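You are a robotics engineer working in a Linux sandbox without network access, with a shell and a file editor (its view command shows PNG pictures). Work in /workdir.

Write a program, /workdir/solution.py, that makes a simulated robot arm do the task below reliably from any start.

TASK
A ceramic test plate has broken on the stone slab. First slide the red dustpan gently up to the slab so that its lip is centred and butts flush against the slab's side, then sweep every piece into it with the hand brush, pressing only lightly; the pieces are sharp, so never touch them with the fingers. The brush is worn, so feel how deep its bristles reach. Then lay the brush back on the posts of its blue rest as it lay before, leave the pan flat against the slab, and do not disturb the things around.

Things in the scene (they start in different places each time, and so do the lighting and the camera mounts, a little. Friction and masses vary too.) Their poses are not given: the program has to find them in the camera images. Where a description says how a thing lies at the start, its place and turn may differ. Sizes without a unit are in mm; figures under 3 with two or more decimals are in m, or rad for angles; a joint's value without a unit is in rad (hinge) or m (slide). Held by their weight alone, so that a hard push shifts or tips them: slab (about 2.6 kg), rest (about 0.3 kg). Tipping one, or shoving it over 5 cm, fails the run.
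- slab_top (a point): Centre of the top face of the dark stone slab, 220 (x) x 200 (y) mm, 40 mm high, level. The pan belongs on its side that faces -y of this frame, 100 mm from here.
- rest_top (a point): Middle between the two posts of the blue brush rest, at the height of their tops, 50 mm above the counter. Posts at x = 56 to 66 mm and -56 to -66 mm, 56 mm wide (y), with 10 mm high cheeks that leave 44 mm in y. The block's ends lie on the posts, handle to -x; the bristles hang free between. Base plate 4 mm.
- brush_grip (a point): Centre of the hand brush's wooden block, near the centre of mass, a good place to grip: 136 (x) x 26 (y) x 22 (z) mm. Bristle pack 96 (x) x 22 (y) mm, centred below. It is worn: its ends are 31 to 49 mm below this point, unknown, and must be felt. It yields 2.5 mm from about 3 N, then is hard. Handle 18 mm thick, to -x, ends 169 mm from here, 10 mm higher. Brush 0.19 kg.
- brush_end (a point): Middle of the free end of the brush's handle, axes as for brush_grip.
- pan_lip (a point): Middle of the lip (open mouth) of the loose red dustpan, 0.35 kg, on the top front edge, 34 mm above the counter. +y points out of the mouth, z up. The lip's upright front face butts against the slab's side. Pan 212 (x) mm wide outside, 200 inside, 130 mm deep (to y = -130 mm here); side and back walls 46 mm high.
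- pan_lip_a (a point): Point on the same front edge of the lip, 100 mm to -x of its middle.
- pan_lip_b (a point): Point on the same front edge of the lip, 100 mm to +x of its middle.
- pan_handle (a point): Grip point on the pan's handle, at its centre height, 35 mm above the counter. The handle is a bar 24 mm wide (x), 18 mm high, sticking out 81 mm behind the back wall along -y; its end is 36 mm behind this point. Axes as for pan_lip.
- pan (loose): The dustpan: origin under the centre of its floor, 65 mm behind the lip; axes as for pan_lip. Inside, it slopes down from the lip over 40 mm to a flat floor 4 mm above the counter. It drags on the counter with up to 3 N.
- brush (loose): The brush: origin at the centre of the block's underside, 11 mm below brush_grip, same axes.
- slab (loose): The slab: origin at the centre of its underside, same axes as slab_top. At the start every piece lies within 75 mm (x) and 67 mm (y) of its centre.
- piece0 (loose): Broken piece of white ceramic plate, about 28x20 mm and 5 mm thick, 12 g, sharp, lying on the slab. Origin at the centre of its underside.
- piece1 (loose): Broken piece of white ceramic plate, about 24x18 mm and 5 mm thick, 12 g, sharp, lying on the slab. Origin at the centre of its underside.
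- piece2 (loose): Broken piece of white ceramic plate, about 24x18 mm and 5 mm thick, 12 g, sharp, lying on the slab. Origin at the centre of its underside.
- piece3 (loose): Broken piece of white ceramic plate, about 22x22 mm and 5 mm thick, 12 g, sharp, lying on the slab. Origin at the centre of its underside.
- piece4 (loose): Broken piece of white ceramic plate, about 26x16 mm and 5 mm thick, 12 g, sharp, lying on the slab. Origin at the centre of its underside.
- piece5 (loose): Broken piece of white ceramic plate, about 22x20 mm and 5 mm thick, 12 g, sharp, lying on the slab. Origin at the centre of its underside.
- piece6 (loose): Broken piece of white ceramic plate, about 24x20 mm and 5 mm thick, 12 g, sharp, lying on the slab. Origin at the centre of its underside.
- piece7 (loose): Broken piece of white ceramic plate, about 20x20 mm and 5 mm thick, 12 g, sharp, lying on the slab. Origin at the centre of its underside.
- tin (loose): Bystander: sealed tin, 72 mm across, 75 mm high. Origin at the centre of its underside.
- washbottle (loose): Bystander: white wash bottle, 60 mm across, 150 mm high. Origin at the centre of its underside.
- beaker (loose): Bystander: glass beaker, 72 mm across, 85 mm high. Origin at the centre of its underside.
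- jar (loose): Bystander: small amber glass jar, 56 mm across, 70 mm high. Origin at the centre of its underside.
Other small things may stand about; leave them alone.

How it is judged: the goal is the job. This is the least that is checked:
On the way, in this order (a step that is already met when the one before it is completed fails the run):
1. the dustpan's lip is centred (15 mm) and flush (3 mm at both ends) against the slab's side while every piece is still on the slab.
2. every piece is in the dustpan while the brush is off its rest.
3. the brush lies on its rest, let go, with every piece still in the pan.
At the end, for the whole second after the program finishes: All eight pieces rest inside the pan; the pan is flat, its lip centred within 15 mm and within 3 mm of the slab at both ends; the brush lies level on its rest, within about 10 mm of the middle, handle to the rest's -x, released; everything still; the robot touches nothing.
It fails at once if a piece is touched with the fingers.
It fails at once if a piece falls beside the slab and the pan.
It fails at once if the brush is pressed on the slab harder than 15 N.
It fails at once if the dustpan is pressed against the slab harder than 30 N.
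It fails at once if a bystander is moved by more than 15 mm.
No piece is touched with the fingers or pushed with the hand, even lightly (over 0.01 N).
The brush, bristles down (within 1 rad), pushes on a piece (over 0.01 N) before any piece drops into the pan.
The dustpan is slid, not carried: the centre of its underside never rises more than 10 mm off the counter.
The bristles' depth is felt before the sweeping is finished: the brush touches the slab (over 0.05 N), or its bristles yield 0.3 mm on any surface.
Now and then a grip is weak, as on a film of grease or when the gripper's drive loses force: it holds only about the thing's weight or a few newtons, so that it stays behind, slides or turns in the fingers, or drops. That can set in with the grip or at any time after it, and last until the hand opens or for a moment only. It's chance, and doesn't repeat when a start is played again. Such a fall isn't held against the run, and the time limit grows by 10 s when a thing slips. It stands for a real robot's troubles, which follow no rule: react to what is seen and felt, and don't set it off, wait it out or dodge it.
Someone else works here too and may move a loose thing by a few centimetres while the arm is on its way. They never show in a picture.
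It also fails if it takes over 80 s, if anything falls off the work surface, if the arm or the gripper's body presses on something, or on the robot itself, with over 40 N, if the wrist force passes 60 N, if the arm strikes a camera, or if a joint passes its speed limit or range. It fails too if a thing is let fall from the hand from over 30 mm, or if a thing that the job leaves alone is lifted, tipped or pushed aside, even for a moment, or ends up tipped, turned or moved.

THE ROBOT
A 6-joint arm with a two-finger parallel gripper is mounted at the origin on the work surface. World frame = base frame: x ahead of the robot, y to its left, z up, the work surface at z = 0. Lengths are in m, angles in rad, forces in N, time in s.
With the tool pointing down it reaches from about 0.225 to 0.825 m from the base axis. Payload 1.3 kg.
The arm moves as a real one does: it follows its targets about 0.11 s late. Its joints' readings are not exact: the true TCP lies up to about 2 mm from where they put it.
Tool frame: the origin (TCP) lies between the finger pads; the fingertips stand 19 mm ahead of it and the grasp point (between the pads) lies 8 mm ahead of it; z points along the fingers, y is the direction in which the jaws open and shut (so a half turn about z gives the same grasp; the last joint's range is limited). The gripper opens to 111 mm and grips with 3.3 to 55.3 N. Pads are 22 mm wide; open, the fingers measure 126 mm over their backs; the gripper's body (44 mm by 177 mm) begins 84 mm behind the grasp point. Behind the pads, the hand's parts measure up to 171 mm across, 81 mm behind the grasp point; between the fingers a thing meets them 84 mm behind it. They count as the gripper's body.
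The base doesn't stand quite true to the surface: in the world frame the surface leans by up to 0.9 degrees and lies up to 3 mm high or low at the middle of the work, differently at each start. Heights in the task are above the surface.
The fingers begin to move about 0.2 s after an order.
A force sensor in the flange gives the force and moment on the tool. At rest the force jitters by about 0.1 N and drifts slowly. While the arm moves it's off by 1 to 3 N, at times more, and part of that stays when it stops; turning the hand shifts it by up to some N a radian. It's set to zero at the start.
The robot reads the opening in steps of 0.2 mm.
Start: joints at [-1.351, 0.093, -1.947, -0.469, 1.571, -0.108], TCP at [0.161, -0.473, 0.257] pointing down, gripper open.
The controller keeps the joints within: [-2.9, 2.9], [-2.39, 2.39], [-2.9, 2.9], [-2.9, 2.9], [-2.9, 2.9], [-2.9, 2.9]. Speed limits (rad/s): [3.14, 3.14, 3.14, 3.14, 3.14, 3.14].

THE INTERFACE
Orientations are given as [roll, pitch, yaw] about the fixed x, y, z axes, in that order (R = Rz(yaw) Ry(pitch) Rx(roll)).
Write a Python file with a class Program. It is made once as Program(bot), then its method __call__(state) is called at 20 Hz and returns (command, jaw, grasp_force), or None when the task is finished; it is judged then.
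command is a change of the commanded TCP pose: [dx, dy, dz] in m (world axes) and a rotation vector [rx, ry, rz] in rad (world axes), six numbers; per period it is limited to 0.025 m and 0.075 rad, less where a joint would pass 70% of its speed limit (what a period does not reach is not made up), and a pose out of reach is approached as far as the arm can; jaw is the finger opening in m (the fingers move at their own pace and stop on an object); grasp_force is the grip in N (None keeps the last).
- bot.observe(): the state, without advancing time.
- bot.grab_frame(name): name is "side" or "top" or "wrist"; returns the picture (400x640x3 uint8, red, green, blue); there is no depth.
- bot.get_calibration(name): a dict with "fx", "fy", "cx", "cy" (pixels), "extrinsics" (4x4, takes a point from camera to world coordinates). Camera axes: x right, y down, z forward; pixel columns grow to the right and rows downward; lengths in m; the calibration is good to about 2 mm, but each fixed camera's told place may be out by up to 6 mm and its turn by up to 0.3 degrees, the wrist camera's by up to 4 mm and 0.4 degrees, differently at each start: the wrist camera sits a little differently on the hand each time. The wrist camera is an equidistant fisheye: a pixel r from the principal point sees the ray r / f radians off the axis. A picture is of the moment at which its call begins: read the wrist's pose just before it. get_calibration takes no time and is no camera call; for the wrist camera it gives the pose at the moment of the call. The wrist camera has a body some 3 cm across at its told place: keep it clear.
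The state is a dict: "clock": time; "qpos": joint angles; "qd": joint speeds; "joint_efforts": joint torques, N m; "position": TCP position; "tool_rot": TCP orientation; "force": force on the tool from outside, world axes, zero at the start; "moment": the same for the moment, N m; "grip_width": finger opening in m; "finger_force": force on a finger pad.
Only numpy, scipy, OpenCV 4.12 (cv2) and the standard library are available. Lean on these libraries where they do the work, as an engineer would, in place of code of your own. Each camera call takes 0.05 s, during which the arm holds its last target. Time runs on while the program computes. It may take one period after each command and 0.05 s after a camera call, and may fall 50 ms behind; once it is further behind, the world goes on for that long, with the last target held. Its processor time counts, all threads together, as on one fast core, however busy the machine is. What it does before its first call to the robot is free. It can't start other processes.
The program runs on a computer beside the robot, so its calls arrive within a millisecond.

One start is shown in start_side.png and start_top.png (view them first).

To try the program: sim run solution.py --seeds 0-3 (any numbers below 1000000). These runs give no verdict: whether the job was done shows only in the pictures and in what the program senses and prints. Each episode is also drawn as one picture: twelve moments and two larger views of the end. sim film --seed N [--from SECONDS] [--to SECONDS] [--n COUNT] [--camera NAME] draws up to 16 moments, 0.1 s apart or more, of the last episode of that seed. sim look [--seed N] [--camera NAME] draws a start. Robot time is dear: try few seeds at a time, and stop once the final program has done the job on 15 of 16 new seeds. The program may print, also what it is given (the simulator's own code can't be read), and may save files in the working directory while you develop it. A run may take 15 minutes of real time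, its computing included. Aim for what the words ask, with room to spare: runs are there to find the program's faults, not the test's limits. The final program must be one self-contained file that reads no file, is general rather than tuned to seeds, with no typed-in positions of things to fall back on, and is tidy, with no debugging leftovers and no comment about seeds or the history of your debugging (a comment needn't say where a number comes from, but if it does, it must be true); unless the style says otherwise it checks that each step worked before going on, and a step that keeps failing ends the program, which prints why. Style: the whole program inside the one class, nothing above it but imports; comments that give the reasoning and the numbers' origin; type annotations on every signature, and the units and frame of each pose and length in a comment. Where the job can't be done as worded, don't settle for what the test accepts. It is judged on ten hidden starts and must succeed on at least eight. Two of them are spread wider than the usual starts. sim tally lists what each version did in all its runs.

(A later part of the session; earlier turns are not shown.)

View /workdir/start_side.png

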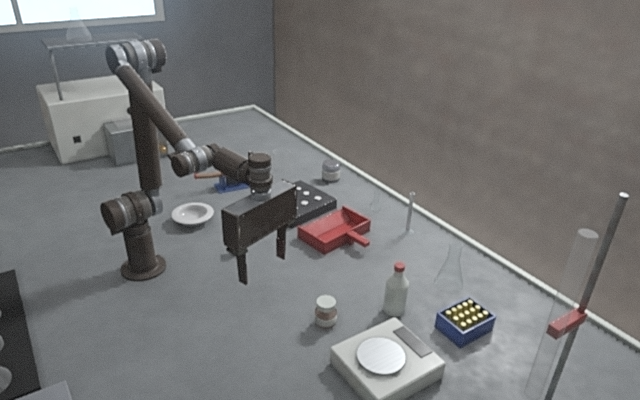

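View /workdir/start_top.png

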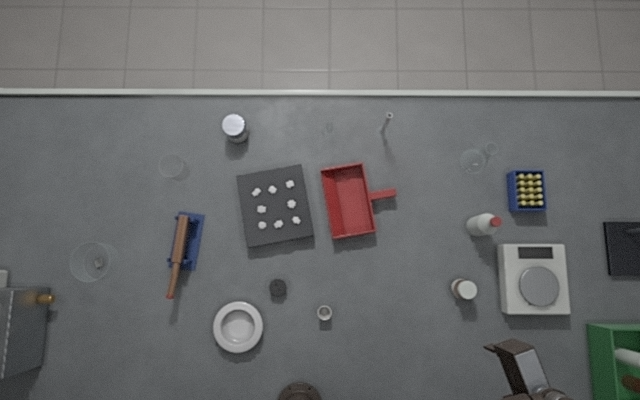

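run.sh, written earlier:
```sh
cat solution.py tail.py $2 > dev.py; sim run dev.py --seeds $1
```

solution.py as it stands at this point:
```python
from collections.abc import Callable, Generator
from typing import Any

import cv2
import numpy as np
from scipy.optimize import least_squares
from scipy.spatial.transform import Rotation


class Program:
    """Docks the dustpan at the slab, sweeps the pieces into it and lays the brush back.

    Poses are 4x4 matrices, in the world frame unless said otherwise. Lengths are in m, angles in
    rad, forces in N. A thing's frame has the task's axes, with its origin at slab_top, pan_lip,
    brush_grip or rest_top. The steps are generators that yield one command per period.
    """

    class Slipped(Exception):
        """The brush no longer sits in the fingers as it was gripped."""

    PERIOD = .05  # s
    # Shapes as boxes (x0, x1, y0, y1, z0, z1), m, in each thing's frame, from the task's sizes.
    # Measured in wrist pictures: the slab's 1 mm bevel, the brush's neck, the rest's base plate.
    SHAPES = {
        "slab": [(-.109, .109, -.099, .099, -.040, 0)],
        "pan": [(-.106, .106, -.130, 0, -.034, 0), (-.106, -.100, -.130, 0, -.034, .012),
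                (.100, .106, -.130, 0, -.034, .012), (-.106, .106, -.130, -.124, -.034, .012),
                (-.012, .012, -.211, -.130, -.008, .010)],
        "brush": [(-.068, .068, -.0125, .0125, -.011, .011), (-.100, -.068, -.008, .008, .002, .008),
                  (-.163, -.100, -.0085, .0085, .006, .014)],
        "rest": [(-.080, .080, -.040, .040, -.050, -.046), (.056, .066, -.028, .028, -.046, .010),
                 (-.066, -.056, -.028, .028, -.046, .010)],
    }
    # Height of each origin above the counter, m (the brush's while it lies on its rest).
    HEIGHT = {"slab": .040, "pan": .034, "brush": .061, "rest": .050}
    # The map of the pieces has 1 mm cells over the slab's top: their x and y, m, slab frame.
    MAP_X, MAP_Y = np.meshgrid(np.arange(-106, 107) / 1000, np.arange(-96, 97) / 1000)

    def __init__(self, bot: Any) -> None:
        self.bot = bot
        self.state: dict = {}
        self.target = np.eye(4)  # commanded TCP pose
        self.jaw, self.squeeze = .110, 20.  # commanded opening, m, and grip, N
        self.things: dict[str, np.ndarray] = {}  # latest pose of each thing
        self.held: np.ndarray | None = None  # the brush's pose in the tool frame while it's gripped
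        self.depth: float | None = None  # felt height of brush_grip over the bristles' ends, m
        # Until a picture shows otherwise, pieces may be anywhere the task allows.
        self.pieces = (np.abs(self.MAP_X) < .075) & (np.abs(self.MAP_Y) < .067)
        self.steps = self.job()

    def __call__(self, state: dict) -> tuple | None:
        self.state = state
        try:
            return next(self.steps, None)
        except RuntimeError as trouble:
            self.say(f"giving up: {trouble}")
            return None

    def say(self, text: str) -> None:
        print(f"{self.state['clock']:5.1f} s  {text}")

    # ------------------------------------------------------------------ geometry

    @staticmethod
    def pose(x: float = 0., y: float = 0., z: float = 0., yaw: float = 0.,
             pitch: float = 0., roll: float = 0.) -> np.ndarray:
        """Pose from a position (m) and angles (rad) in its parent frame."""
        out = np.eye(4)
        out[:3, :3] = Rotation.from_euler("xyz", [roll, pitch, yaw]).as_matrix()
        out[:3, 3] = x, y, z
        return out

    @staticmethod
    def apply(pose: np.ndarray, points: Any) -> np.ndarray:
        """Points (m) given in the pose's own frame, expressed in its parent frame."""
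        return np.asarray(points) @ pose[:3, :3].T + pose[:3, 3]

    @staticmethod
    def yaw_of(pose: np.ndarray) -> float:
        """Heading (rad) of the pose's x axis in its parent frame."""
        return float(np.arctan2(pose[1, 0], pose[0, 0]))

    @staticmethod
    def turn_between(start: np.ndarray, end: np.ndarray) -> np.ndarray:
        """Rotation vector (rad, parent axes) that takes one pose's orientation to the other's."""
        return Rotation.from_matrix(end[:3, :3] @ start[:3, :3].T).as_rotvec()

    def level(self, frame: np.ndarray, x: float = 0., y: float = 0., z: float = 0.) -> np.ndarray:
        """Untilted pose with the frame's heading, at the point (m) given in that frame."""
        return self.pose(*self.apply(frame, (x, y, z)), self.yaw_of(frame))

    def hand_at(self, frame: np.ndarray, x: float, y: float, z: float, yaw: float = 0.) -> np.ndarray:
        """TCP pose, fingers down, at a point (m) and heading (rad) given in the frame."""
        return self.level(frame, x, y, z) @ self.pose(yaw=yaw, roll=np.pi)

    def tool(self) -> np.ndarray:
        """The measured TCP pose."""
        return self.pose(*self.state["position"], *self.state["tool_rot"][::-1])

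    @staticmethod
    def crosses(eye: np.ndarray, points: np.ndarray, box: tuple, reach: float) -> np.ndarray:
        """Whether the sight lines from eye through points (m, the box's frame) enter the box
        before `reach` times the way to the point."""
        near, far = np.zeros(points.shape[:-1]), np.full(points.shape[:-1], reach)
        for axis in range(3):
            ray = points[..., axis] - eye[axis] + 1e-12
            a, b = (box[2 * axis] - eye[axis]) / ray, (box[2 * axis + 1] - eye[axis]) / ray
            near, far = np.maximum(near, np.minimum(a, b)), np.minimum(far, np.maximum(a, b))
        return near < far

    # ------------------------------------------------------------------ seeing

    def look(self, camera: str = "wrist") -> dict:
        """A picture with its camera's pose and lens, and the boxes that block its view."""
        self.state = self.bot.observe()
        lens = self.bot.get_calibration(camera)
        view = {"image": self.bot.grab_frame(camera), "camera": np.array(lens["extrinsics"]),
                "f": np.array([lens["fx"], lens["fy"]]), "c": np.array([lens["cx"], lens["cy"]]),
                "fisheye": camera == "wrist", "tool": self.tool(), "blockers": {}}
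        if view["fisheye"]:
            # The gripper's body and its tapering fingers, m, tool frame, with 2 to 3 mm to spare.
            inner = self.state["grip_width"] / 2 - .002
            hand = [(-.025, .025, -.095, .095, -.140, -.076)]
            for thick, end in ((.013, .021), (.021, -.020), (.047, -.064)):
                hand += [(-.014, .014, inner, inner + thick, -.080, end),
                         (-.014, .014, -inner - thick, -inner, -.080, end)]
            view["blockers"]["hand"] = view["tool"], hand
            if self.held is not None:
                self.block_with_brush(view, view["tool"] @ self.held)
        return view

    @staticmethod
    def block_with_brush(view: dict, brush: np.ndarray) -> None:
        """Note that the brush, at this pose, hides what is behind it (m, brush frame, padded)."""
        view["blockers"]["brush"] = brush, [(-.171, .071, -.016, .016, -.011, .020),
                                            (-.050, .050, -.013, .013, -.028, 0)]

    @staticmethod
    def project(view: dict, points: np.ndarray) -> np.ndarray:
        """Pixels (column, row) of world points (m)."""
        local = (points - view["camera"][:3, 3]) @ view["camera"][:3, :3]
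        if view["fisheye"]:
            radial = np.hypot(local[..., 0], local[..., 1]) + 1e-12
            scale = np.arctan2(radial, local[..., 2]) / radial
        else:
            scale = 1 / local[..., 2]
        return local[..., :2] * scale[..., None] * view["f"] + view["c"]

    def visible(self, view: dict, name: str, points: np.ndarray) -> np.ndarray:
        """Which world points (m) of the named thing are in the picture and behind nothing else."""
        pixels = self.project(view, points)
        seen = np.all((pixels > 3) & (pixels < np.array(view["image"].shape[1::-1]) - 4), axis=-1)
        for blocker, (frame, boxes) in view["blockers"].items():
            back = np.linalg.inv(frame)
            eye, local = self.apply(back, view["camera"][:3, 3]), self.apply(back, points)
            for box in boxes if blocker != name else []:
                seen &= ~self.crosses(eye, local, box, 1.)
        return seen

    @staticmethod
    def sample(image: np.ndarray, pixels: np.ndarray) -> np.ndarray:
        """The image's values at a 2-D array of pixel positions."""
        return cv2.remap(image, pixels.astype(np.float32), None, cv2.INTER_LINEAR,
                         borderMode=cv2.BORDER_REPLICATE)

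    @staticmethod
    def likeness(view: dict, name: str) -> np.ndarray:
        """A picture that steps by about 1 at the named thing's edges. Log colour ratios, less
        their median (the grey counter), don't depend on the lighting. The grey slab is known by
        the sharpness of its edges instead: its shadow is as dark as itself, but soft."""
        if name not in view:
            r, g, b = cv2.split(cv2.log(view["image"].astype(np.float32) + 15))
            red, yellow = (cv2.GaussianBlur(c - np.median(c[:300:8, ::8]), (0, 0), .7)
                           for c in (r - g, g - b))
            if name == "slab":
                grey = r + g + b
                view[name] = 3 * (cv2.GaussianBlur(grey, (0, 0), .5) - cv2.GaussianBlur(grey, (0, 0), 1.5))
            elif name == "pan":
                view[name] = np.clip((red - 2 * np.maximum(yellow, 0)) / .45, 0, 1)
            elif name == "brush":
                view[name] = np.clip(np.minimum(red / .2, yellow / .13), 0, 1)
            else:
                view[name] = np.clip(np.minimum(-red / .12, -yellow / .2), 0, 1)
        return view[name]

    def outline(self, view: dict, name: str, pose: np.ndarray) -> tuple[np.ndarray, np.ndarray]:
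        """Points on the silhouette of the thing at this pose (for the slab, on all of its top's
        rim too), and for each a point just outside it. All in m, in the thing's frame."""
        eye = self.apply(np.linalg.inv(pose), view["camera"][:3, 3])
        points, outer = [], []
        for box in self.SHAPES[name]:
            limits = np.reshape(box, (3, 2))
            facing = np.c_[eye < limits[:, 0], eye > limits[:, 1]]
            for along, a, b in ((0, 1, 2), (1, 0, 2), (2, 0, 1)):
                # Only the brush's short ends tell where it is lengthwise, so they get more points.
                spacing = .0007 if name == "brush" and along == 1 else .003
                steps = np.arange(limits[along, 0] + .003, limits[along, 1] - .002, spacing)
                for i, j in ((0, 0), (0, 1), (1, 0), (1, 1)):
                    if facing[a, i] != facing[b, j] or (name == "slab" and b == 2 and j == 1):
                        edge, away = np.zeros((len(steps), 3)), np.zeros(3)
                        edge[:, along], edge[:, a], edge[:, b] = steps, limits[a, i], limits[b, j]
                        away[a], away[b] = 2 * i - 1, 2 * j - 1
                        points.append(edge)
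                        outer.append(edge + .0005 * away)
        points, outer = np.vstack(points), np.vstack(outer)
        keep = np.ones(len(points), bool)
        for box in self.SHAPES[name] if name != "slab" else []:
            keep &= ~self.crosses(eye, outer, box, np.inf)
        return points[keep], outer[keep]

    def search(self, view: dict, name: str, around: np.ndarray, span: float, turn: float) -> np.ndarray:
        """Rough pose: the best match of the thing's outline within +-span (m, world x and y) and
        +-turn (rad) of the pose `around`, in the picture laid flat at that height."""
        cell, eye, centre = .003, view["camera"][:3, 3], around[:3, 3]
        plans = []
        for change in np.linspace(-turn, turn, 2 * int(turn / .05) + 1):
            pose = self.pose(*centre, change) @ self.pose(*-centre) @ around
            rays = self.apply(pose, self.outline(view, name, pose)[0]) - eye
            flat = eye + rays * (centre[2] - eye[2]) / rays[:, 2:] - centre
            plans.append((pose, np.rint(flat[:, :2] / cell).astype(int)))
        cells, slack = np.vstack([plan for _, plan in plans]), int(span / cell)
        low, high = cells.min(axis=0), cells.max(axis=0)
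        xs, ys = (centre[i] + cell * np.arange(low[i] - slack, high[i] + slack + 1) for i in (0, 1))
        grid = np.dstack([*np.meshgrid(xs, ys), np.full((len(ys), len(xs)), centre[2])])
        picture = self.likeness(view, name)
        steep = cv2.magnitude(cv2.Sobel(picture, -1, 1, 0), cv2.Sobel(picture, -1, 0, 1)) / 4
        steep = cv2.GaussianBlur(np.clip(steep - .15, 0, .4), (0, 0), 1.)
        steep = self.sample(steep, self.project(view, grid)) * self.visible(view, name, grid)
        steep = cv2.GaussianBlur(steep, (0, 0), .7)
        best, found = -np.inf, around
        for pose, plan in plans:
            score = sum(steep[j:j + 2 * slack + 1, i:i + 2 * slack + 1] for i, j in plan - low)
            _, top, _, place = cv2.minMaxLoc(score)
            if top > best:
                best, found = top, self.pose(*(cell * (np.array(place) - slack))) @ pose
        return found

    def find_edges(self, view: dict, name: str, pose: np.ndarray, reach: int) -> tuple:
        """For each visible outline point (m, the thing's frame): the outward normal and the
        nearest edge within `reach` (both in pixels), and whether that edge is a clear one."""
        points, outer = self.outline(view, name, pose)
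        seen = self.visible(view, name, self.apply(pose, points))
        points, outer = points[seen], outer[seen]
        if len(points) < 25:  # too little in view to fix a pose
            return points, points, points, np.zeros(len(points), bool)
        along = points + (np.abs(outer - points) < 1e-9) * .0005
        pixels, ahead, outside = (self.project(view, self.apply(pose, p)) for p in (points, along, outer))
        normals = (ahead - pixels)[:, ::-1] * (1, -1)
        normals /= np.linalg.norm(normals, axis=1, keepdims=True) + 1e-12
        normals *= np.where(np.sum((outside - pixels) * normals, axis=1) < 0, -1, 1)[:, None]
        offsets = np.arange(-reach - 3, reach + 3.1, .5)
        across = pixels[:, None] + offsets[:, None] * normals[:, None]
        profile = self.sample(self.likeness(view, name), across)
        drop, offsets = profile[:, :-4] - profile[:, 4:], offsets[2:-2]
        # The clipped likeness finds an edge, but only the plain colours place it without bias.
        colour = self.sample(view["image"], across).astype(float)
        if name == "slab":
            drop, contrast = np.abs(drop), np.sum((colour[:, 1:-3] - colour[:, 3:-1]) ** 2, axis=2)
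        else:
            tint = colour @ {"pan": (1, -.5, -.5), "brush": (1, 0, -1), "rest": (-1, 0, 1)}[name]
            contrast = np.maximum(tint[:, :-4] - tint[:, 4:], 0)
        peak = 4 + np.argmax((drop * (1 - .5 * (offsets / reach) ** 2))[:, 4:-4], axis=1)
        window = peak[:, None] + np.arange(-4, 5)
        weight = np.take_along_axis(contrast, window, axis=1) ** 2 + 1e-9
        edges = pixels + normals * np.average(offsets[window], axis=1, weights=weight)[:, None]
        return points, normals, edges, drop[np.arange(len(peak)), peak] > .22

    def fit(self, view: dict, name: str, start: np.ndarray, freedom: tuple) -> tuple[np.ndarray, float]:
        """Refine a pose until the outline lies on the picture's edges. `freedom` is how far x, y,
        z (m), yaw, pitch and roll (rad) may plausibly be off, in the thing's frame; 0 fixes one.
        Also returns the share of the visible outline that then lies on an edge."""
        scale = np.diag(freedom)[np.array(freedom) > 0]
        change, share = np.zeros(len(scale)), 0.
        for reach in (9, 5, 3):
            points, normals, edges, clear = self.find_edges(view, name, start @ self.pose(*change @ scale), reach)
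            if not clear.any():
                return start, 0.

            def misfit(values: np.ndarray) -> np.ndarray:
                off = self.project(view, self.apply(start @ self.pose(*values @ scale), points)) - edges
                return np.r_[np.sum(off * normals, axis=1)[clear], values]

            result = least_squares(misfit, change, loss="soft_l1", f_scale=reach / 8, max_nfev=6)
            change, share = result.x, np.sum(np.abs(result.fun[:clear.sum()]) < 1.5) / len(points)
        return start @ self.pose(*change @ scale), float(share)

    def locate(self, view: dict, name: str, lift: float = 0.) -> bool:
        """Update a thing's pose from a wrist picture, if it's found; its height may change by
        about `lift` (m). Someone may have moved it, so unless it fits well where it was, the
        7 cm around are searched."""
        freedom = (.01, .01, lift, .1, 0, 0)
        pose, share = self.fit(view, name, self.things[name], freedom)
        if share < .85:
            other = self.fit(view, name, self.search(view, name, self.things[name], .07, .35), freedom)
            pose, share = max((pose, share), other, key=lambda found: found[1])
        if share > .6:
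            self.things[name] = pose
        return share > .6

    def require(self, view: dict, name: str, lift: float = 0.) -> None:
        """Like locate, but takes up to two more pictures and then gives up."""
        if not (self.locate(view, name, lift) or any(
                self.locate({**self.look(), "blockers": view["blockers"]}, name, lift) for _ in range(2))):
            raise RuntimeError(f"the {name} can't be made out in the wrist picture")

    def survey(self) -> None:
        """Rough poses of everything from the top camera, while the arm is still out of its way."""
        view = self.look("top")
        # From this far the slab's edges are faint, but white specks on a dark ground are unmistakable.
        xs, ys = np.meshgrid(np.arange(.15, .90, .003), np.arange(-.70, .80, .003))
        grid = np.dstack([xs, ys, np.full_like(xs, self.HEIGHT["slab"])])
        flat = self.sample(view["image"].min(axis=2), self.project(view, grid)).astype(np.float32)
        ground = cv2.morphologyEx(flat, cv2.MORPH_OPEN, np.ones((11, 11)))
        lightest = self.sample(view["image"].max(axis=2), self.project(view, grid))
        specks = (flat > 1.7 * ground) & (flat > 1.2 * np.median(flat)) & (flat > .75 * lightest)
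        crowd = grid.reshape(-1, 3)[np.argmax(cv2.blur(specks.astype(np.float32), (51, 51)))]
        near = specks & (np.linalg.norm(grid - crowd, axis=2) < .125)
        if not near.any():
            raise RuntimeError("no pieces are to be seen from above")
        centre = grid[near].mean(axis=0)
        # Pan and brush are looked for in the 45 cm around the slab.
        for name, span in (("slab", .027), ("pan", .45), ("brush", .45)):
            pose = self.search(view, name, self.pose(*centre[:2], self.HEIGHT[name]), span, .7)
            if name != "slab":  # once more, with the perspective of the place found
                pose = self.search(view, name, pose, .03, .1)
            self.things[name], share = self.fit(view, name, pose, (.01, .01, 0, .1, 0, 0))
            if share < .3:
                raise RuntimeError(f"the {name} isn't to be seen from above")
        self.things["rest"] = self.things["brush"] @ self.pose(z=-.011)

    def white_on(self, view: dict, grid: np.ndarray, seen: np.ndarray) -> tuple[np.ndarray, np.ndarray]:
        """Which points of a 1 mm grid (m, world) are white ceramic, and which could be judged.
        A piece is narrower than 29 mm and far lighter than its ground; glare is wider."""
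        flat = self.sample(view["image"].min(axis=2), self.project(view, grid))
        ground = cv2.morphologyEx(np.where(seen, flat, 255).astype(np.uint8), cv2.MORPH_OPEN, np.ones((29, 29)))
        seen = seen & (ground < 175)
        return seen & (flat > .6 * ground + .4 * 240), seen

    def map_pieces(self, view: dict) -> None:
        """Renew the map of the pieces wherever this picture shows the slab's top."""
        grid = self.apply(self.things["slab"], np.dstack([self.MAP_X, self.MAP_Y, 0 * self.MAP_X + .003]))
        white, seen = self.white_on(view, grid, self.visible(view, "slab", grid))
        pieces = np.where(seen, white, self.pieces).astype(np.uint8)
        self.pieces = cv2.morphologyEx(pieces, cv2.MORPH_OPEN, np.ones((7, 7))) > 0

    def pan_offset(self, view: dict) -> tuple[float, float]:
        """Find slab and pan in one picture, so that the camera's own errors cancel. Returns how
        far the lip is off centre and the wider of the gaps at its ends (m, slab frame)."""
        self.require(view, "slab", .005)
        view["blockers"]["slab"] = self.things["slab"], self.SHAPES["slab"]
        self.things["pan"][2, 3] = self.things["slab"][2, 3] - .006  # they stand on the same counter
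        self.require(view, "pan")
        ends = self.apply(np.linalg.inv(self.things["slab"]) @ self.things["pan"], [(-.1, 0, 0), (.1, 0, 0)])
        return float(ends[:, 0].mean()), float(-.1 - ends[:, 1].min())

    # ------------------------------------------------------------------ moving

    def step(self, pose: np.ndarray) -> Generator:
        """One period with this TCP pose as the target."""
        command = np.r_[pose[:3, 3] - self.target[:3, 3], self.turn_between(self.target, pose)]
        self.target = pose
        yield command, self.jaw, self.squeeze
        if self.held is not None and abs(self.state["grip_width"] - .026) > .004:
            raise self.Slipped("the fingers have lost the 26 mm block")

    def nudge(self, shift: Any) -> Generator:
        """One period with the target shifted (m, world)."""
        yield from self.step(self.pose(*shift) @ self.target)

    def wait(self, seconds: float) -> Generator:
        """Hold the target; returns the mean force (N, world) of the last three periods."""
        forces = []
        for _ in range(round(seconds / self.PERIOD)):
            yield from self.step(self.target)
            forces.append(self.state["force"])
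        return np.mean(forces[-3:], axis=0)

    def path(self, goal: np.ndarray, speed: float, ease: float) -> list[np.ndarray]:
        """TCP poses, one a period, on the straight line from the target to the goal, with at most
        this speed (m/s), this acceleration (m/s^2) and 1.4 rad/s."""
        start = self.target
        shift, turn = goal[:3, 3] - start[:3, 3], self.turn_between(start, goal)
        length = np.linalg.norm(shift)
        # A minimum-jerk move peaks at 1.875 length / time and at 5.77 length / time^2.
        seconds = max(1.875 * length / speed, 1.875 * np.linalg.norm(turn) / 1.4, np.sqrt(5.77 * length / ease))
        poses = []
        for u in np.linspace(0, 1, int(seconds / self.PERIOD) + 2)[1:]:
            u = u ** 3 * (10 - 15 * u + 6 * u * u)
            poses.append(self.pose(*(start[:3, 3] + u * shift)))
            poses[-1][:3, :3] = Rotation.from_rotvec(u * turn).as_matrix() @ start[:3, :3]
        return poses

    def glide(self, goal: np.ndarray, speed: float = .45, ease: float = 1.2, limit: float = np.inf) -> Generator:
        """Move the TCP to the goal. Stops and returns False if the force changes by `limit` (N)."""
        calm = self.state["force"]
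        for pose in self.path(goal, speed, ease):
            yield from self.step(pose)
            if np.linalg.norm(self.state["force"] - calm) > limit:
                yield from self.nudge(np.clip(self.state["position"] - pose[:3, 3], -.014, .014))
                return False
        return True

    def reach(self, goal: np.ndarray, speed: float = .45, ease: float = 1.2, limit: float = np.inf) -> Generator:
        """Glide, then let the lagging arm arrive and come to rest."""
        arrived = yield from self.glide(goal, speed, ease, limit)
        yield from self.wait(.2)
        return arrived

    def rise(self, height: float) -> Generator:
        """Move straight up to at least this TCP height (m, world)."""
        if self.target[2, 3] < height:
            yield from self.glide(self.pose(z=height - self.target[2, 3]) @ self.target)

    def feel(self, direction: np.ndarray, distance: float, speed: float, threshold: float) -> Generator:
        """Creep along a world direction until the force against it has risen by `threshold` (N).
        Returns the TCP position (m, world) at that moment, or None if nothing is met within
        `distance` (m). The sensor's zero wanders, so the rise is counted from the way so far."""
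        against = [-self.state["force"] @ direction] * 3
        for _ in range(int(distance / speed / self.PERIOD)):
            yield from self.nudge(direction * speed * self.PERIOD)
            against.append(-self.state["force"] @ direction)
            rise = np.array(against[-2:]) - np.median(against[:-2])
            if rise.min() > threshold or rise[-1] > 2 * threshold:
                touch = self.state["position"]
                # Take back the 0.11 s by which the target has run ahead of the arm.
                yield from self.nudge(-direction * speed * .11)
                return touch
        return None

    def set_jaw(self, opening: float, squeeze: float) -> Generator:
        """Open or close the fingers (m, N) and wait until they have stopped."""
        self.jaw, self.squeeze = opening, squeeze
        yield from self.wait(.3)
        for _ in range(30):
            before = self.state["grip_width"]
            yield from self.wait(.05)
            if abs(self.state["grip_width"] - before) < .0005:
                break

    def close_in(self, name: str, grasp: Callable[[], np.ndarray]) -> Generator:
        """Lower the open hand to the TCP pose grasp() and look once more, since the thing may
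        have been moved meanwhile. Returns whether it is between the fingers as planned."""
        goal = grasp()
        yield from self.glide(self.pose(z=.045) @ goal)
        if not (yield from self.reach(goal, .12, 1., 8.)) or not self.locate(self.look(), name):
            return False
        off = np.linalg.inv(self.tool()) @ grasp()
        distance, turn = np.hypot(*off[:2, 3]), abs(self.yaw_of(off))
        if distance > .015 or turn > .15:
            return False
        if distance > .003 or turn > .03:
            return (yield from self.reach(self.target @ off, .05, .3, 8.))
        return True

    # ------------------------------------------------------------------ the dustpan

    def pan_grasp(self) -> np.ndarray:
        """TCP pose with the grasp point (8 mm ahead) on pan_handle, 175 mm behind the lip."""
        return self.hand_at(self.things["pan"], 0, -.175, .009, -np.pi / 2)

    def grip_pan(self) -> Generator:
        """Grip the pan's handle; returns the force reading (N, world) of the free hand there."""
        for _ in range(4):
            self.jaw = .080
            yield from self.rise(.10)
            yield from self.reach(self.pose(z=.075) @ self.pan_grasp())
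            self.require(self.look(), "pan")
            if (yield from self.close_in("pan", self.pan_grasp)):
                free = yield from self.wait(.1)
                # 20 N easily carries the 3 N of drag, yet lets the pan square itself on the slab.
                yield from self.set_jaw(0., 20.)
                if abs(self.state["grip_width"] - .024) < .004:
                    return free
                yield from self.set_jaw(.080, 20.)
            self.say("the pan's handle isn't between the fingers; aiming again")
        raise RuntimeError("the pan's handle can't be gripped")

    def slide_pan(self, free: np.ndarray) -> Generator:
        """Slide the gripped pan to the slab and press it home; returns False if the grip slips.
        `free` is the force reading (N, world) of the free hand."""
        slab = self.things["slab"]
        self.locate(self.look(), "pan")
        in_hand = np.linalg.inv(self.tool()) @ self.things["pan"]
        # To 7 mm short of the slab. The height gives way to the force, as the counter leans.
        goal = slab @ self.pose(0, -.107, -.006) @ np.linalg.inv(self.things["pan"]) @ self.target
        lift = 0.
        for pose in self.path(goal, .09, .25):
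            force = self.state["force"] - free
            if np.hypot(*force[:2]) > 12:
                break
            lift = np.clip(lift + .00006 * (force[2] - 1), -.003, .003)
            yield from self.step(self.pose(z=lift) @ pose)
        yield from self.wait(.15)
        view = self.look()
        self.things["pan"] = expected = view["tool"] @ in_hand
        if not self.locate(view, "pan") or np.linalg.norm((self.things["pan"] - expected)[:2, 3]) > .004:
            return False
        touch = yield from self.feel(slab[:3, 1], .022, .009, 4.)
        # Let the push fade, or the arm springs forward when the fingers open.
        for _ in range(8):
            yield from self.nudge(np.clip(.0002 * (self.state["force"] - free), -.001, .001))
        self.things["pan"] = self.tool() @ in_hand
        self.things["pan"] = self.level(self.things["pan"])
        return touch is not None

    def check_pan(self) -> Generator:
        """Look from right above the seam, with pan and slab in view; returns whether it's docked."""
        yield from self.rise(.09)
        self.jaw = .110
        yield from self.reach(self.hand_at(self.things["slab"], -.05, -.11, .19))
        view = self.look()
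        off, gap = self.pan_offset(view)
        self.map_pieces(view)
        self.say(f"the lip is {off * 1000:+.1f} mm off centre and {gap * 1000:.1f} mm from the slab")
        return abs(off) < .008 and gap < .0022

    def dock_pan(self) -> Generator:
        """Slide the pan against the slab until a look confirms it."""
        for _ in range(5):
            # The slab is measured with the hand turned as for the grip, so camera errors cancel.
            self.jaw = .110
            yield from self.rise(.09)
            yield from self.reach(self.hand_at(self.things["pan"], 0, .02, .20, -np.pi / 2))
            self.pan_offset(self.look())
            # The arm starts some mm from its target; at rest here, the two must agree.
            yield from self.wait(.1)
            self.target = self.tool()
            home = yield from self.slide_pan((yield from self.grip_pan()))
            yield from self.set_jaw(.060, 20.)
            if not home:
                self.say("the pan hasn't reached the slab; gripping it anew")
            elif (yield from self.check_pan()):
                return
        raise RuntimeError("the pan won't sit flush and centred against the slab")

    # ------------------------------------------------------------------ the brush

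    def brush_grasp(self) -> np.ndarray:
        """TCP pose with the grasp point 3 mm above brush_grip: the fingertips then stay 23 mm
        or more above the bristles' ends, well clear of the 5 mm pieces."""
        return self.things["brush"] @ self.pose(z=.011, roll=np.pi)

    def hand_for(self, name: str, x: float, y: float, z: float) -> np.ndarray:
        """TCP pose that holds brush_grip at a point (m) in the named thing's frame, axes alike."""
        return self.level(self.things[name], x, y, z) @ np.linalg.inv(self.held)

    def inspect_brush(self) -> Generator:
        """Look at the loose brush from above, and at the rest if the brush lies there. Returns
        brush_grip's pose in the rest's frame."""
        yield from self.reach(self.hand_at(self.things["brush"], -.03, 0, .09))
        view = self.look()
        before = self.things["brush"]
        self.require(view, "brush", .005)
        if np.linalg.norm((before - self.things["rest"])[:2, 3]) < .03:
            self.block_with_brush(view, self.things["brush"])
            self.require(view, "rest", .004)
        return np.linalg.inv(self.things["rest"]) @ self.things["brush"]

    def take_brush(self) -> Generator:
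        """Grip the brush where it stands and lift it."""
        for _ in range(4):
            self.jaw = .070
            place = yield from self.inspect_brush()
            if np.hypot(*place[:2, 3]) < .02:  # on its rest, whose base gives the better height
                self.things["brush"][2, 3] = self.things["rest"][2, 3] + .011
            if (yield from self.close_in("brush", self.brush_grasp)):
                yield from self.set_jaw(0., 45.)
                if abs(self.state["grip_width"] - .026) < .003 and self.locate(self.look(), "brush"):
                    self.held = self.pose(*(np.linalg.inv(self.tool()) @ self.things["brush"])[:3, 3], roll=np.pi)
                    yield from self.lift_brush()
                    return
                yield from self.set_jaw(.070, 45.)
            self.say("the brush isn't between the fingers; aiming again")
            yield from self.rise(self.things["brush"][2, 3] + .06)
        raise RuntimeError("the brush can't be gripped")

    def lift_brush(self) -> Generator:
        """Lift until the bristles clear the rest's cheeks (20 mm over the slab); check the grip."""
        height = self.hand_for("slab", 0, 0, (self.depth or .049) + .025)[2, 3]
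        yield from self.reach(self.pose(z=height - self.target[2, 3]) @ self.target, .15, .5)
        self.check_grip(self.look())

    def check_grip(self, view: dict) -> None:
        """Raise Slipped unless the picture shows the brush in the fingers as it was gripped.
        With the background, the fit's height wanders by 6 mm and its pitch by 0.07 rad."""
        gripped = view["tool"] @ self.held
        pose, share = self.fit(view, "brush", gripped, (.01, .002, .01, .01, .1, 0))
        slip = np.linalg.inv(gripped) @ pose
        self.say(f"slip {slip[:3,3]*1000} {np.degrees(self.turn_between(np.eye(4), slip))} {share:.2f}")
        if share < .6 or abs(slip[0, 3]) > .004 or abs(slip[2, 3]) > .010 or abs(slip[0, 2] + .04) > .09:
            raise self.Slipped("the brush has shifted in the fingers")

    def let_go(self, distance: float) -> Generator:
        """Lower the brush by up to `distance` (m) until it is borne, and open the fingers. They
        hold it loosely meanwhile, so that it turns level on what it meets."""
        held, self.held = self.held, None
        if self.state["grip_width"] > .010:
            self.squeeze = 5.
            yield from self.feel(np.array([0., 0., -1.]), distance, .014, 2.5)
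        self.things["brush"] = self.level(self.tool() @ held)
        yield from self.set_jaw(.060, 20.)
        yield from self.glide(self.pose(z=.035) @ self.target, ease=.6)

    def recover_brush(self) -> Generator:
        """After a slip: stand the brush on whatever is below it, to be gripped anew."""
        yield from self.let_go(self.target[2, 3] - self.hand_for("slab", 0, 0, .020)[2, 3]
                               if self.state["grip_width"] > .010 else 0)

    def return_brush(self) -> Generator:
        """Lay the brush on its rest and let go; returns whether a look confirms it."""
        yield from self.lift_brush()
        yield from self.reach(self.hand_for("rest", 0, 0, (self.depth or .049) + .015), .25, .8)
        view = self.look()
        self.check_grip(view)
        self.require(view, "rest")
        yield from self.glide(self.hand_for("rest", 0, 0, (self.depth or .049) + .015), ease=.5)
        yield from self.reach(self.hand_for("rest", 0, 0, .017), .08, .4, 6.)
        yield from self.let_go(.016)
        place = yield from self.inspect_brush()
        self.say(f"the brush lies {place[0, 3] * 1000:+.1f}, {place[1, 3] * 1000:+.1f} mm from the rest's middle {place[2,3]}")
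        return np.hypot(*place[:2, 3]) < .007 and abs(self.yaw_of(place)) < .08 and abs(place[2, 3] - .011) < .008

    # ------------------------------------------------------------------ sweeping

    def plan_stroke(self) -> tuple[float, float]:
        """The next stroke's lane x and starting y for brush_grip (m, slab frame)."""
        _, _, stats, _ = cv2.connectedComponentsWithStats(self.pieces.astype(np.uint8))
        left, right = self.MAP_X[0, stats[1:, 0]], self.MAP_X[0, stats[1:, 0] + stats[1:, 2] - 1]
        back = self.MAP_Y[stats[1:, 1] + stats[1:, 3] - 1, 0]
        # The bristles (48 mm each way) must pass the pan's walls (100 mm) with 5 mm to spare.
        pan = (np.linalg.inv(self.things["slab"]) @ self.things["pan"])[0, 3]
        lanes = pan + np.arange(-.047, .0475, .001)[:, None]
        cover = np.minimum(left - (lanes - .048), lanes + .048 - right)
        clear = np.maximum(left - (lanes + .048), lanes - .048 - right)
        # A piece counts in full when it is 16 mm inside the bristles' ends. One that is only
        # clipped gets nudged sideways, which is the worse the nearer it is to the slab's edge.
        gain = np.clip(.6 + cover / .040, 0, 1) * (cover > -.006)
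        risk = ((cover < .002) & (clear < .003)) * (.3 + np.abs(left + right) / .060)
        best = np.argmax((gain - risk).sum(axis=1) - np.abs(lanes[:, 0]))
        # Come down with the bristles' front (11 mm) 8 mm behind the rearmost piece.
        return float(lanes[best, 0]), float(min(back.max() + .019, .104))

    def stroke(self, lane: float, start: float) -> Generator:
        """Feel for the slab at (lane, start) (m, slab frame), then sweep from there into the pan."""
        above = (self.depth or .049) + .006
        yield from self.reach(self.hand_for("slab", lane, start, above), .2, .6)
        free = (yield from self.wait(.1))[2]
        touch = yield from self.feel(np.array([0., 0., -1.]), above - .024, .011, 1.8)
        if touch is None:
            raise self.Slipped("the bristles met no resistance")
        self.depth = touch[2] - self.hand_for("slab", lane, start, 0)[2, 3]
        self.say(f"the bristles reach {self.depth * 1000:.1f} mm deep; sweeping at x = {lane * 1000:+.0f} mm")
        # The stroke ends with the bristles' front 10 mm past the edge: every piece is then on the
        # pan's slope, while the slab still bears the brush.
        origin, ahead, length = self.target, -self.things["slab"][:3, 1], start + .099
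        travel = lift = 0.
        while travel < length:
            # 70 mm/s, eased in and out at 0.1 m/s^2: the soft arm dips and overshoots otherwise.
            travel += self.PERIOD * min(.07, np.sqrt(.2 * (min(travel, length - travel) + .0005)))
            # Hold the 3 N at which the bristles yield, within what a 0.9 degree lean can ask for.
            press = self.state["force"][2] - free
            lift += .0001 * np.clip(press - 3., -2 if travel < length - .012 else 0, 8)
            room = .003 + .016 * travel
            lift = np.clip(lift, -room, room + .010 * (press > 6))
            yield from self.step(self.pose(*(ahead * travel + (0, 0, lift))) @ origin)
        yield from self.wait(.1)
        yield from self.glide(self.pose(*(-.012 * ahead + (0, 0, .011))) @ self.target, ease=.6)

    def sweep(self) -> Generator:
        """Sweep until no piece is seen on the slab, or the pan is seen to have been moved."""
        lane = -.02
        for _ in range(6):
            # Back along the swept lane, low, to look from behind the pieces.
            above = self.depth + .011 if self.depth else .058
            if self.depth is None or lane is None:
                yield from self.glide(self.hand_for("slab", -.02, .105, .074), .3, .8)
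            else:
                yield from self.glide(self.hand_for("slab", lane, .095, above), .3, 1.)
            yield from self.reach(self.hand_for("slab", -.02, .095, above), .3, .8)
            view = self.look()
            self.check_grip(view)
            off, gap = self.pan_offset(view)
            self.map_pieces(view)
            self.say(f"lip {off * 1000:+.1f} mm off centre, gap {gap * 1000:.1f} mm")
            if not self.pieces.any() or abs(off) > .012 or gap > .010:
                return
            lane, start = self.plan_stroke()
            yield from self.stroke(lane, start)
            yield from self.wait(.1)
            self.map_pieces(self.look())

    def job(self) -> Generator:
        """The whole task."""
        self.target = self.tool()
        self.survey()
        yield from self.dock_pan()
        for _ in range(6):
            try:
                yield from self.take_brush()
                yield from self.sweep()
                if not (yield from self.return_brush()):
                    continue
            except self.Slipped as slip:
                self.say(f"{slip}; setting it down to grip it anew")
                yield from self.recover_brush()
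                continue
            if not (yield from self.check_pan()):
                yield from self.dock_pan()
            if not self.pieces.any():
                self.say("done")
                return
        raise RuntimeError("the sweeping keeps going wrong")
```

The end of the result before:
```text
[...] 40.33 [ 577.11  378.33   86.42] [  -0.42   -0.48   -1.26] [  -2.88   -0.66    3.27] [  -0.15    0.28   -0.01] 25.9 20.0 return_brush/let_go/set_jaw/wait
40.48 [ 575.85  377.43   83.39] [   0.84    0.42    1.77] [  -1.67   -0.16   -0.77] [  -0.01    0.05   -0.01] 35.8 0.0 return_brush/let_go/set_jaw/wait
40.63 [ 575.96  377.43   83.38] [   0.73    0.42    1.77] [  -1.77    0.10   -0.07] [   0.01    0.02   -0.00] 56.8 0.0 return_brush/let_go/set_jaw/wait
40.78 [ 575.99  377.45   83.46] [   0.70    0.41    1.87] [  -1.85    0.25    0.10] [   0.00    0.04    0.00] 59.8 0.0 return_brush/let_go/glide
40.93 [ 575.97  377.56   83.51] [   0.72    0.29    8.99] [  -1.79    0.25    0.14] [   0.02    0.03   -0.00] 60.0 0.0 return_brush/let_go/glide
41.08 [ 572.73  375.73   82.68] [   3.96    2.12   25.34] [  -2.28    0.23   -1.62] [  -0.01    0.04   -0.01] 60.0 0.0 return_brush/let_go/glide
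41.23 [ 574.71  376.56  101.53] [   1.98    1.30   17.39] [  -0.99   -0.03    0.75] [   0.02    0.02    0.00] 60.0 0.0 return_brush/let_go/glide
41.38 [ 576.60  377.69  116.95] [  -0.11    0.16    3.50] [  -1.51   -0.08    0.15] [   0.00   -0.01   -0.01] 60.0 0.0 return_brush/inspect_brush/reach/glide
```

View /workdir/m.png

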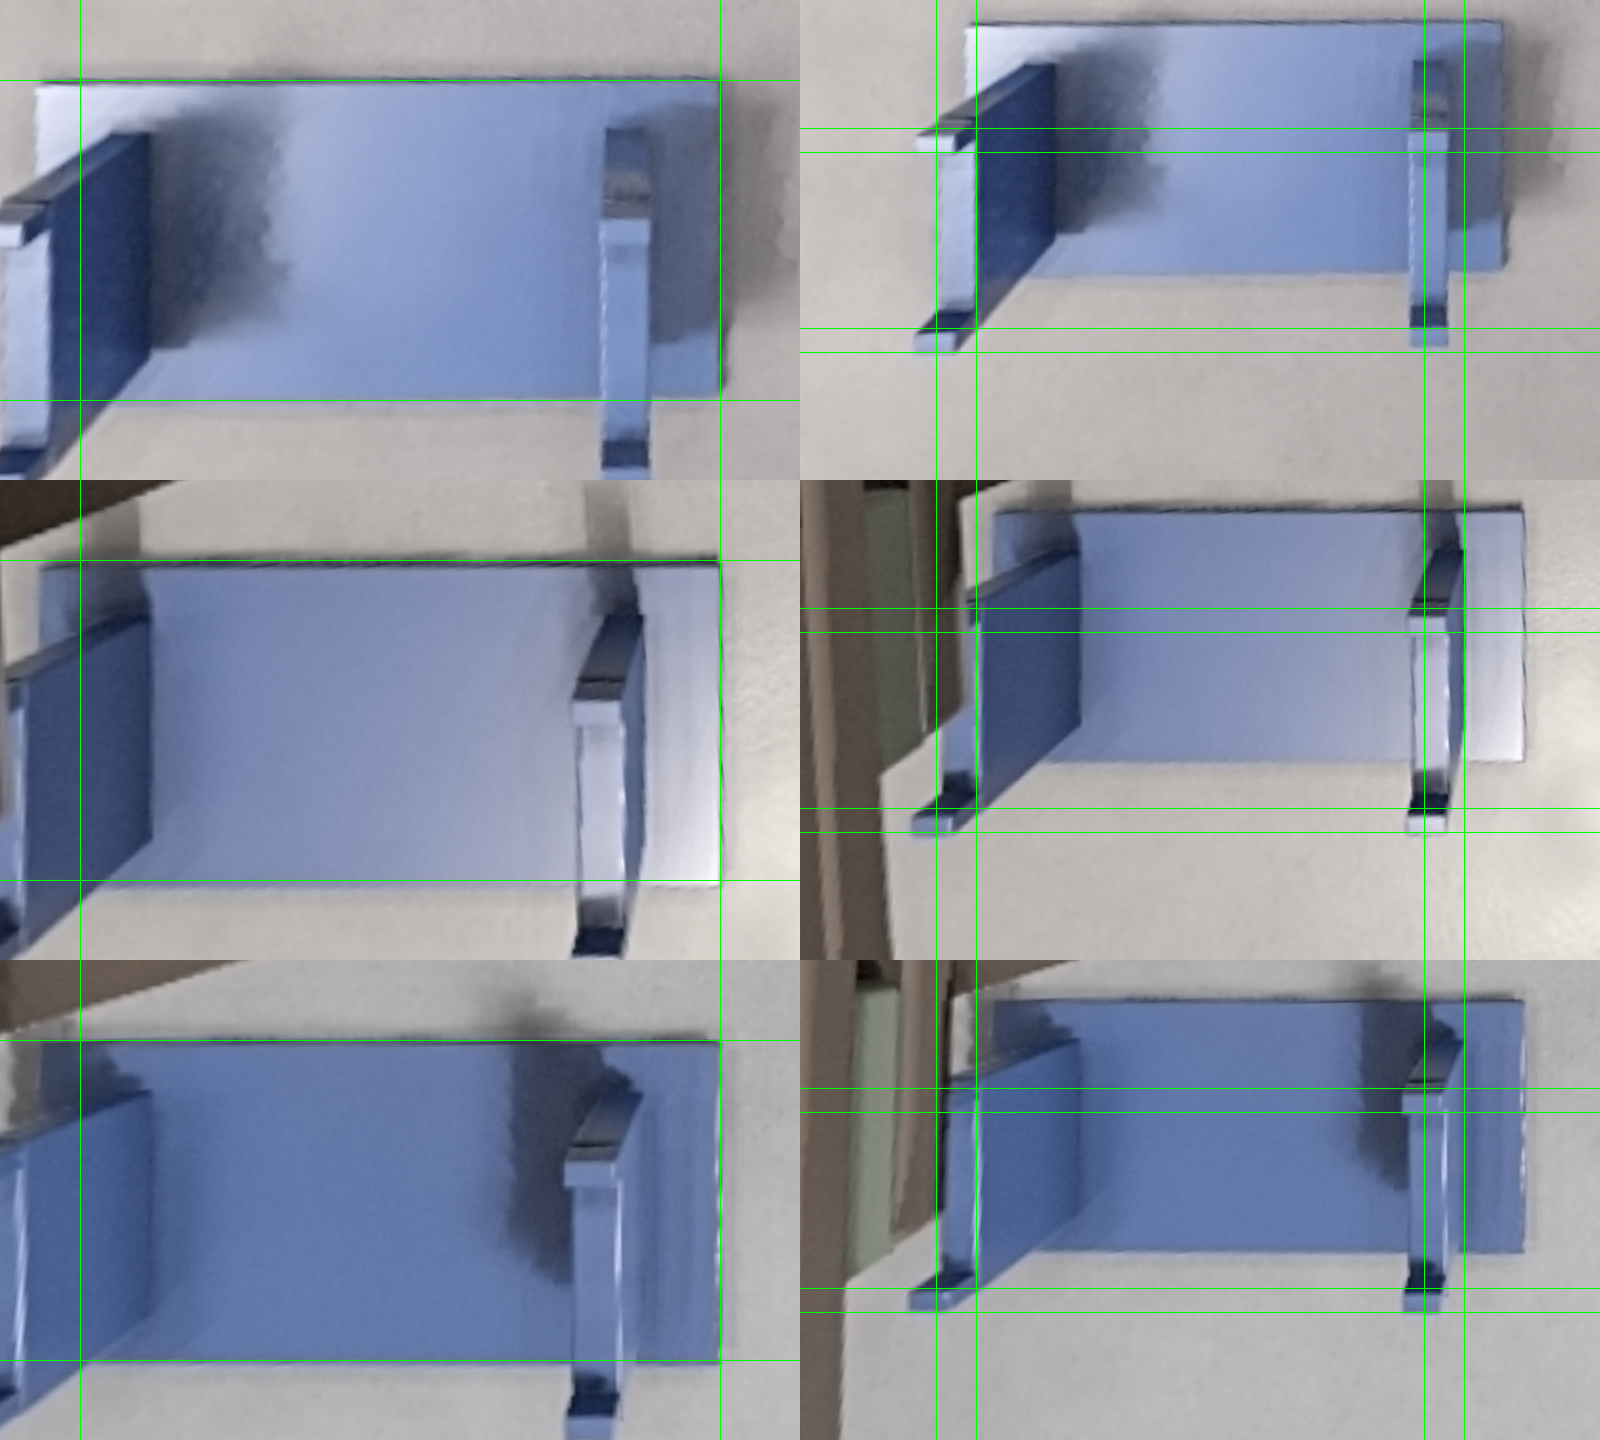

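```bash
cd /workdir; cat > ed.py <<'E'
s=open('solution.py').read()
def cut(a,b,new):
    global s
    i=s.index(a); j=s.index(b,i) if b else len(s); s=s[:i]+new+s[j:]
def rep(a,b):
    global s
    assert s.count(a)==1,(s.count(a),a); s=s.replace(a,b)
def save(): open('solution.py','w').write(s)
E
python3 - <<'E'
from ed import *
cut('        "rest": [(-.080','    }','''        "rest": [(-.085, .085, -.040, .040, -.050, -.046)]
        + [(x, x + .010, *rest) for x in (-.066, .056) for rest in (
            (-.028, .028, -.046, 0), (-.028, -.022, -.046, .010), (.022, .028, -.046, .010))],
''')
rep('np.clip(np.minimum(-red / .12, -yellow / .2), 0, 1)','np.clip(-(red + yellow) / .2 - .2, 0, 1)')
rep('''        self.require(view, "slab", .005)
''','''        view["blockers"]["pan"] = self.things["pan"], [(-.106, .106, -.130, -.001, -.034, 0)]
        self.require(view, "slab", .005)
''')
rep('''        self.depth: float''','''        self.first_fit: np.ndarray | None = None  # how the camera first made out that pose
        self.depth: float''')
rep('''    def feel(self, direction: np.ndarray, distance: float, speed: float, threshold: float) -> Generator:''','''    def feel(self, direction: np.ndarray, distance: float, speed: float, threshold: float) -> Generator:''')
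cut('        touch = yield from self.feel(slab[:3, 1]','    def check_pan','''        # The slab itself starts to slide at about 6 N, so press lightly and no further than 6 mm
        # past where it was seen.
        gap = -.1 - (np.linalg.inv(slab) @ self.things["pan"])[1, 3]
        yield from self.feel(slab[:3, 1], gap + .006, .008, 2.5)
        # Let the push fade, or the arm springs forward when the fingers open.
        for _ in range(6):
            yield from self.nudge(np.clip(.0002 * (self.state["force"] - free), -.001, .001))
        self.things["pan"] = self.level(self.tool() @ in_hand)
        return True

''')
rep("lift = np.clip(lift + .00006 * (force[2] - 1), -.003, .003)","lift = np.clip(lift + .0001 * (force[2] - 1), -.003, .005)")
rep('''                self.say("the pan hasn't reached the slab; gripping it anew")''','''                self.say("the pan has slipped in the fingers; gripping it anew")''')
cut('    def inspect_brush','    # ------------------------------------------------------------------ sweeping','''    def inspect_brush(self) -> Generator:
        """Look at the loose brush from above, and at the rest if the brush lies there. Returns
        brush_grip's pose in the rest's frame."""
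        yield from self.reach(self.hand_at(self.things["brush"], -.03, 0, .09))
        view = self.look()
        near_rest = np.linalg.norm((self.things["brush"] - self.things["rest"])[:2, 3]) < .05
        self.require(view, "brush", .005)
        if near_rest:
            self.block_with_brush(view, self.things["brush"])
            self.locate(view, "rest", .004)
        return np.linalg.inv(self.things["rest"]) @ self.things["brush"]

    def take_brush(self) -> Generator:
        """Grip the brush where it stands and lift it."""
        for _ in range(4):
            self.jaw = .070
            place = yield from self.inspect_brush()
            if np.hypot(*place[:2, 3]) < .02:  # on its rest, whose base gives the better height
                self.things["brush"][2, 3] = self.things["rest"][2, 3] + .011
            if (yield from self.close_in("brush", self.brush_grasp)):
                yield from self.set_jaw(0., 45.)
                view = self.look()
                if abs(self.state["grip_width"] - .026) < .003 and self.locate(view, "brush"):
                    self.held = self.pose(*(np.linalg.inv(view["tool"]) @ self.things["brush"])[:3, 3], roll=np.pi)
                    self.first_fit, self.depth = None, None
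                    self.check_grip(view)
                    yield from self.lift_brush()
                    return
                yield from self.set_jaw(.070, 45.)
            self.say("the brush isn't between the fingers; aiming again")
            yield from self.rise(self.things["brush"][2, 3] + .06)
        raise RuntimeError("the brush can't be gripped")

    def lift_brush(self) -> Generator:
        """Lift until the bristles clear the rest's cheeks (20 mm over the slab); check the grip."""
        height = self.hand_for("slab", 0, 0, (self.depth or .049) + .025)[2, 3]
        yield from self.reach(self.pose(z=height - self.target[2, 3]) @ self.target, .15, .5)
        self.check_grip(self.look())

    def check_grip(self, view: dict) -> None:
        """Raise Slipped unless the picture shows the brush in the fingers as it first did. With
        the background, the fit's height wanders by up to 6 mm and its pitch by 0.05 rad."""
        pose, share = self.fit(view, "brush", view["tool"] @ self.held, (.01, .002, .01, .01, .1, 0))
        pose = np.linalg.inv(view["tool"]) @ pose
        if self.first_fit is None:
            self.first_fit = pose
        slip = np.linalg.inv(self.first_fit) @ pose
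        self.say(f"slip {slip[:3,3]*1000} {np.degrees(self.turn_between(np.eye(4), slip))} {share:.2f}")
        if share < .6 or abs(slip[0, 3]) > .003 or abs(slip[2, 3]) > .010 or abs(slip[0, 2]) > .10:
            raise self.Slipped("the brush has shifted in the fingers")

    def let_go(self, distance: float) -> Generator:
        """Lower the brush by up to `distance` (m) until it is borne, and open the fingers. They
        hold it loosely meanwhile, so that it turns level on what it meets."""
        held, self.held = self.held, None
        if self.state["grip_width"] > .010:
            self.squeeze = 5.
            yield from self.feel(np.array([0., 0., -1.]), distance, .014, 2.5)
        self.things["brush"] = self.level(self.tool() @ held)
        yield from self.set_jaw(.060, self.squeeze)
        yield from self.glide(self.pose(z=.035) @ self.target, ease=.6)

    def recover_brush(self) -> Generator:
        """After a slip: stand the brush on whatever is below it, to be gripped anew."""
        yield from self.let_go(self.target[2, 3] - self.hand_for("slab", 0, 0, .020)[2, 3]
                               if self.state["grip_width"] > .010 else 0)

    def return_brush(self) -> Generator:
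        """Lay the brush on its rest and let go; returns whether a look confirms it."""
        yield from self.lift_brush()
        above = (self.depth or .049) + .015
        for _ in range(3):
            yield from self.reach(self.hand_for("rest", 0, 0, above), .3, .8)
            view = self.look()
            self.check_grip(view)
            self.locate(view, "rest")
            # The bristles have 8 mm of room to each post, and the arm strays sideways if hurried.
            yield from self.reach(self.hand_for("rest", 0, 0, above), ease=.3)
            if (yield from self.reach(self.hand_for("rest", 0, 0, .017), .06, .2, 5.)):
                break
            self.say("the brush has caught on its rest; aiming again")
        else:
            raise RuntimeError("the brush won't go between the posts of its rest")
        yield from self.let_go(.016)
        place = yield from self.inspect_brush()
        self.say(f"the brush lies {place[0, 3] * 1000:+.1f}, {place[1, 3] * 1000:+.1f} mm from the rest's middle {place[2,3]}")
        return np.hypot(*place[:2, 3]) < .007 and abs(self.yaw_of(place)) < .08 and abs(place[2, 3] - .011) < .008

''')
rep('''            yield from self.wait(.1)
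            self.map_pieces(self.look())
''','''            # What can't be seen of the lane counts as swept; the last look at the slab sees it all.
            self.pieces &= np.abs(self.MAP_X - lane) > .048
            self.map_pieces(self.look())
''')
rep("if self.depth is None or lane is None:","if self.depth is None:")
save()
E
sh run.sh 3-8 | grep -v 'slip \['
```

```text
seed 3: ran (44.9 s, 0.5 s of it while the program computed)
  peaks (forces smoothed over 0.04 s; joint_speed as a share of its limit): {'wrist_N': 6.63, 'joint_speed': 0.42}
  printed:
     14.4 s  the lip is +0.2 mm off centre and -1.6 mm from the slab
     20.6 s  lip -0.4 mm off centre, gap -2.9 mm
     23.0 s  the bristles reach 44.6 mm deep; sweeping at x = +31 mm
     28.6 s  lip -0.3 mm off centre, gap -3.0 mm
     30.4 s  the bristles reach 43.3 mm deep; sweeping at x = -29 mm
     35.7 s  lip -0.5 mm off centre, gap -3.2 mm
     42.0 s  the brush lies +1.7, +1.1 mm from the rest's middle 0.008099848211260634
     43.5 s  the lip is -0.0 mm off centre and -1.8 mm from the slab
     43.5 s  done
    d/r_55532.pkl
seed 4: ran (49.03 s, 0.53 s of it while the program computed)
  peaks (forces smoothed over 0.04 s; joint_speed as a share of its limit): {'wrist_N': 8.33, 'joint_speed': 0.48}
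  printed:
     13.4 s  the lip is -0.4 mm off centre and 0.5 mm from the slab
     21.6 s  lip -1.4 mm off centre, gap 3.3 mm
     25.2 s  the bristles reach 30.8 mm deep; sweeping at x = +29 mm
     30.8 s  lip -1.1 mm off centre, gap 3.4 mm
     32.7 s  the bristles reach 30.2 mm deep; sweeping at x = -48 mm
     38.0 s  lip -0.9 mm off centre, gap 3.0 mm
     45.2 s  the brush lies +1.7, -0.0 mm from the rest's middle 0.008872664086107263
     47.6 s  the lip is -0.3 mm off centre and -1.0 mm from the slab
     47.6 s  done
    d/r_59806.pkl
seed 5: ran (45.11 s, 0.56 s of it while the program computed)
  peaks (forces smoothed over 0.04 s; joint_speed as a share of its limit): {'wrist_N': 6.54, 'joint_speed': 0.49}
  printed:
     14.1 s  the lip is -1.9 mm off centre and -0.0 mm from the slab
     20.6 s  lip -3.3 mm off centre, gap -2.5 mm
     23.1 s  the bristles reach 43.0 mm deep; sweeping at x = +29 mm
     28.7 s  lip -3.1 mm off centre, gap -1.9 mm
     30.5 s  the bristles reach 43.3 mm deep; sweeping at x = -42 mm
     35.9 s  lip -3.2 mm off centre, gap -2.0 mm
     42.0 s  the brush lies +0.8, -0.3 mm from the rest's middle 0.008626886601860437
     43.7 s  the lip is -5.8 mm off centre and -3.8 mm from the slab
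     43.7 s  done
    d/r_55083.pkl
seed 6: ran (44.18 s, 0.68 s of it while the program computed)
  peaks (forces smoothed over 0.04 s; joint_speed as a share of its limit): {'wrist_N': 8.38, 'joint_speed': 0.43}
  printed:
     13.9 s  the lip is -1.1 mm off centre and -0.5 mm from the slab
     20.2 s  lip -1.7 mm off centre, gap 2.0 mm
     21.9 s  the bristles reach 48.5 mm deep; sweeping at x = -32 mm
     27.2 s  lip -1.5 mm off centre, gap 2.4 mm
     29.3 s  the bristles reach 47.8 mm deep; sweeping at x = +35 mm
     34.8 s  lip -1.5 mm off centre, gap 2.1 mm
     41.3 s  the brush lies +1.7, +0.1 mm from the rest's middle 0.011218199699987039
     42.8 s  the lip is -1.2 mm off centre and -0.2 mm from the slab
     42.8 s  done
    d/r_68599.pkl
seed 7: ran (44.17 s, 0.47 s of it while the program computed)
  peaks (forces smoothed over 0.04 s; joint_speed as a share of its limit): {'wrist_N': 7.95, 'joint_speed': 0.39}
  printed:
     13.1 s  the lip is -1.6 mm off centre and -2.5 mm from the slab
     19.3 s  lip -2.0 mm off centre, gap -1.5 mm
     22.7 s  the bristles reach 32.1 mm deep; sweeping at x = +26 mm
     28.2 s  lip -1.8 mm off centre, gap -1.7 mm
     30.0 s  the bristles reach 31.7 mm deep; sweeping at x = -39 mm
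     35.3 s  lip -1.8 mm off centre, gap -1.7 mm
     41.3 s  the brush lies +1.7, +0.5 mm from the rest's middle 0.00852130193526588
     42.8 s  the lip is -1.5 mm off centre and -2.7 mm from the slab
     42.8 s  done
    d/r_74244.pkl
seed 8: ran (45.11 s, 0.51 s of it while the program computed)
  peaks (forces smoothed over 0.04 s; joint_speed as a share of its limit): {'wrist_N': 8.55, 'joint_speed': 0.38}
  printed:
     13.6 s  the lip is -0.3 mm off centre and -0.7 mm from the slab
     20.4 s  lip -0.8 mm off centre, gap 2.7 mm
     22.5 s  the bristles reach 44.5 mm deep; sweeping at x = -29 mm
     27.7 s  lip -0.7 mm off centre, gap 3.9 mm
     29.7 s  the bristles reach 44.5 mm deep; sweeping at x = +30 mm
     35.2 s  lip -0.6 mm off centre, gap 3.6 mm
     41.9 s  the brush lies +1.3, +0.1 mm from the rest's middle 0.00857552994342417
     43.8 s  the lip is -0.0 mm off centre and -0.5 mm from the slab
     43.8 s  done
    d/r_40746.pkl
seed 3 drawn, picture: /workdir/pics/film_20_3.png
seed 4 drawn, picture: /workdir/pics/film_20_4.png
seed 5 drawn, picture: /workdir/pics/film_20_5.png
seed 6 drawn, picture: /workdir/pics/film_20_6.png
seed 7 drawn, picture: /workdir/pics/film_20_7.png
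seed 8 drawn, picture: /workdir/pics/film_20_8.png
6 run
```

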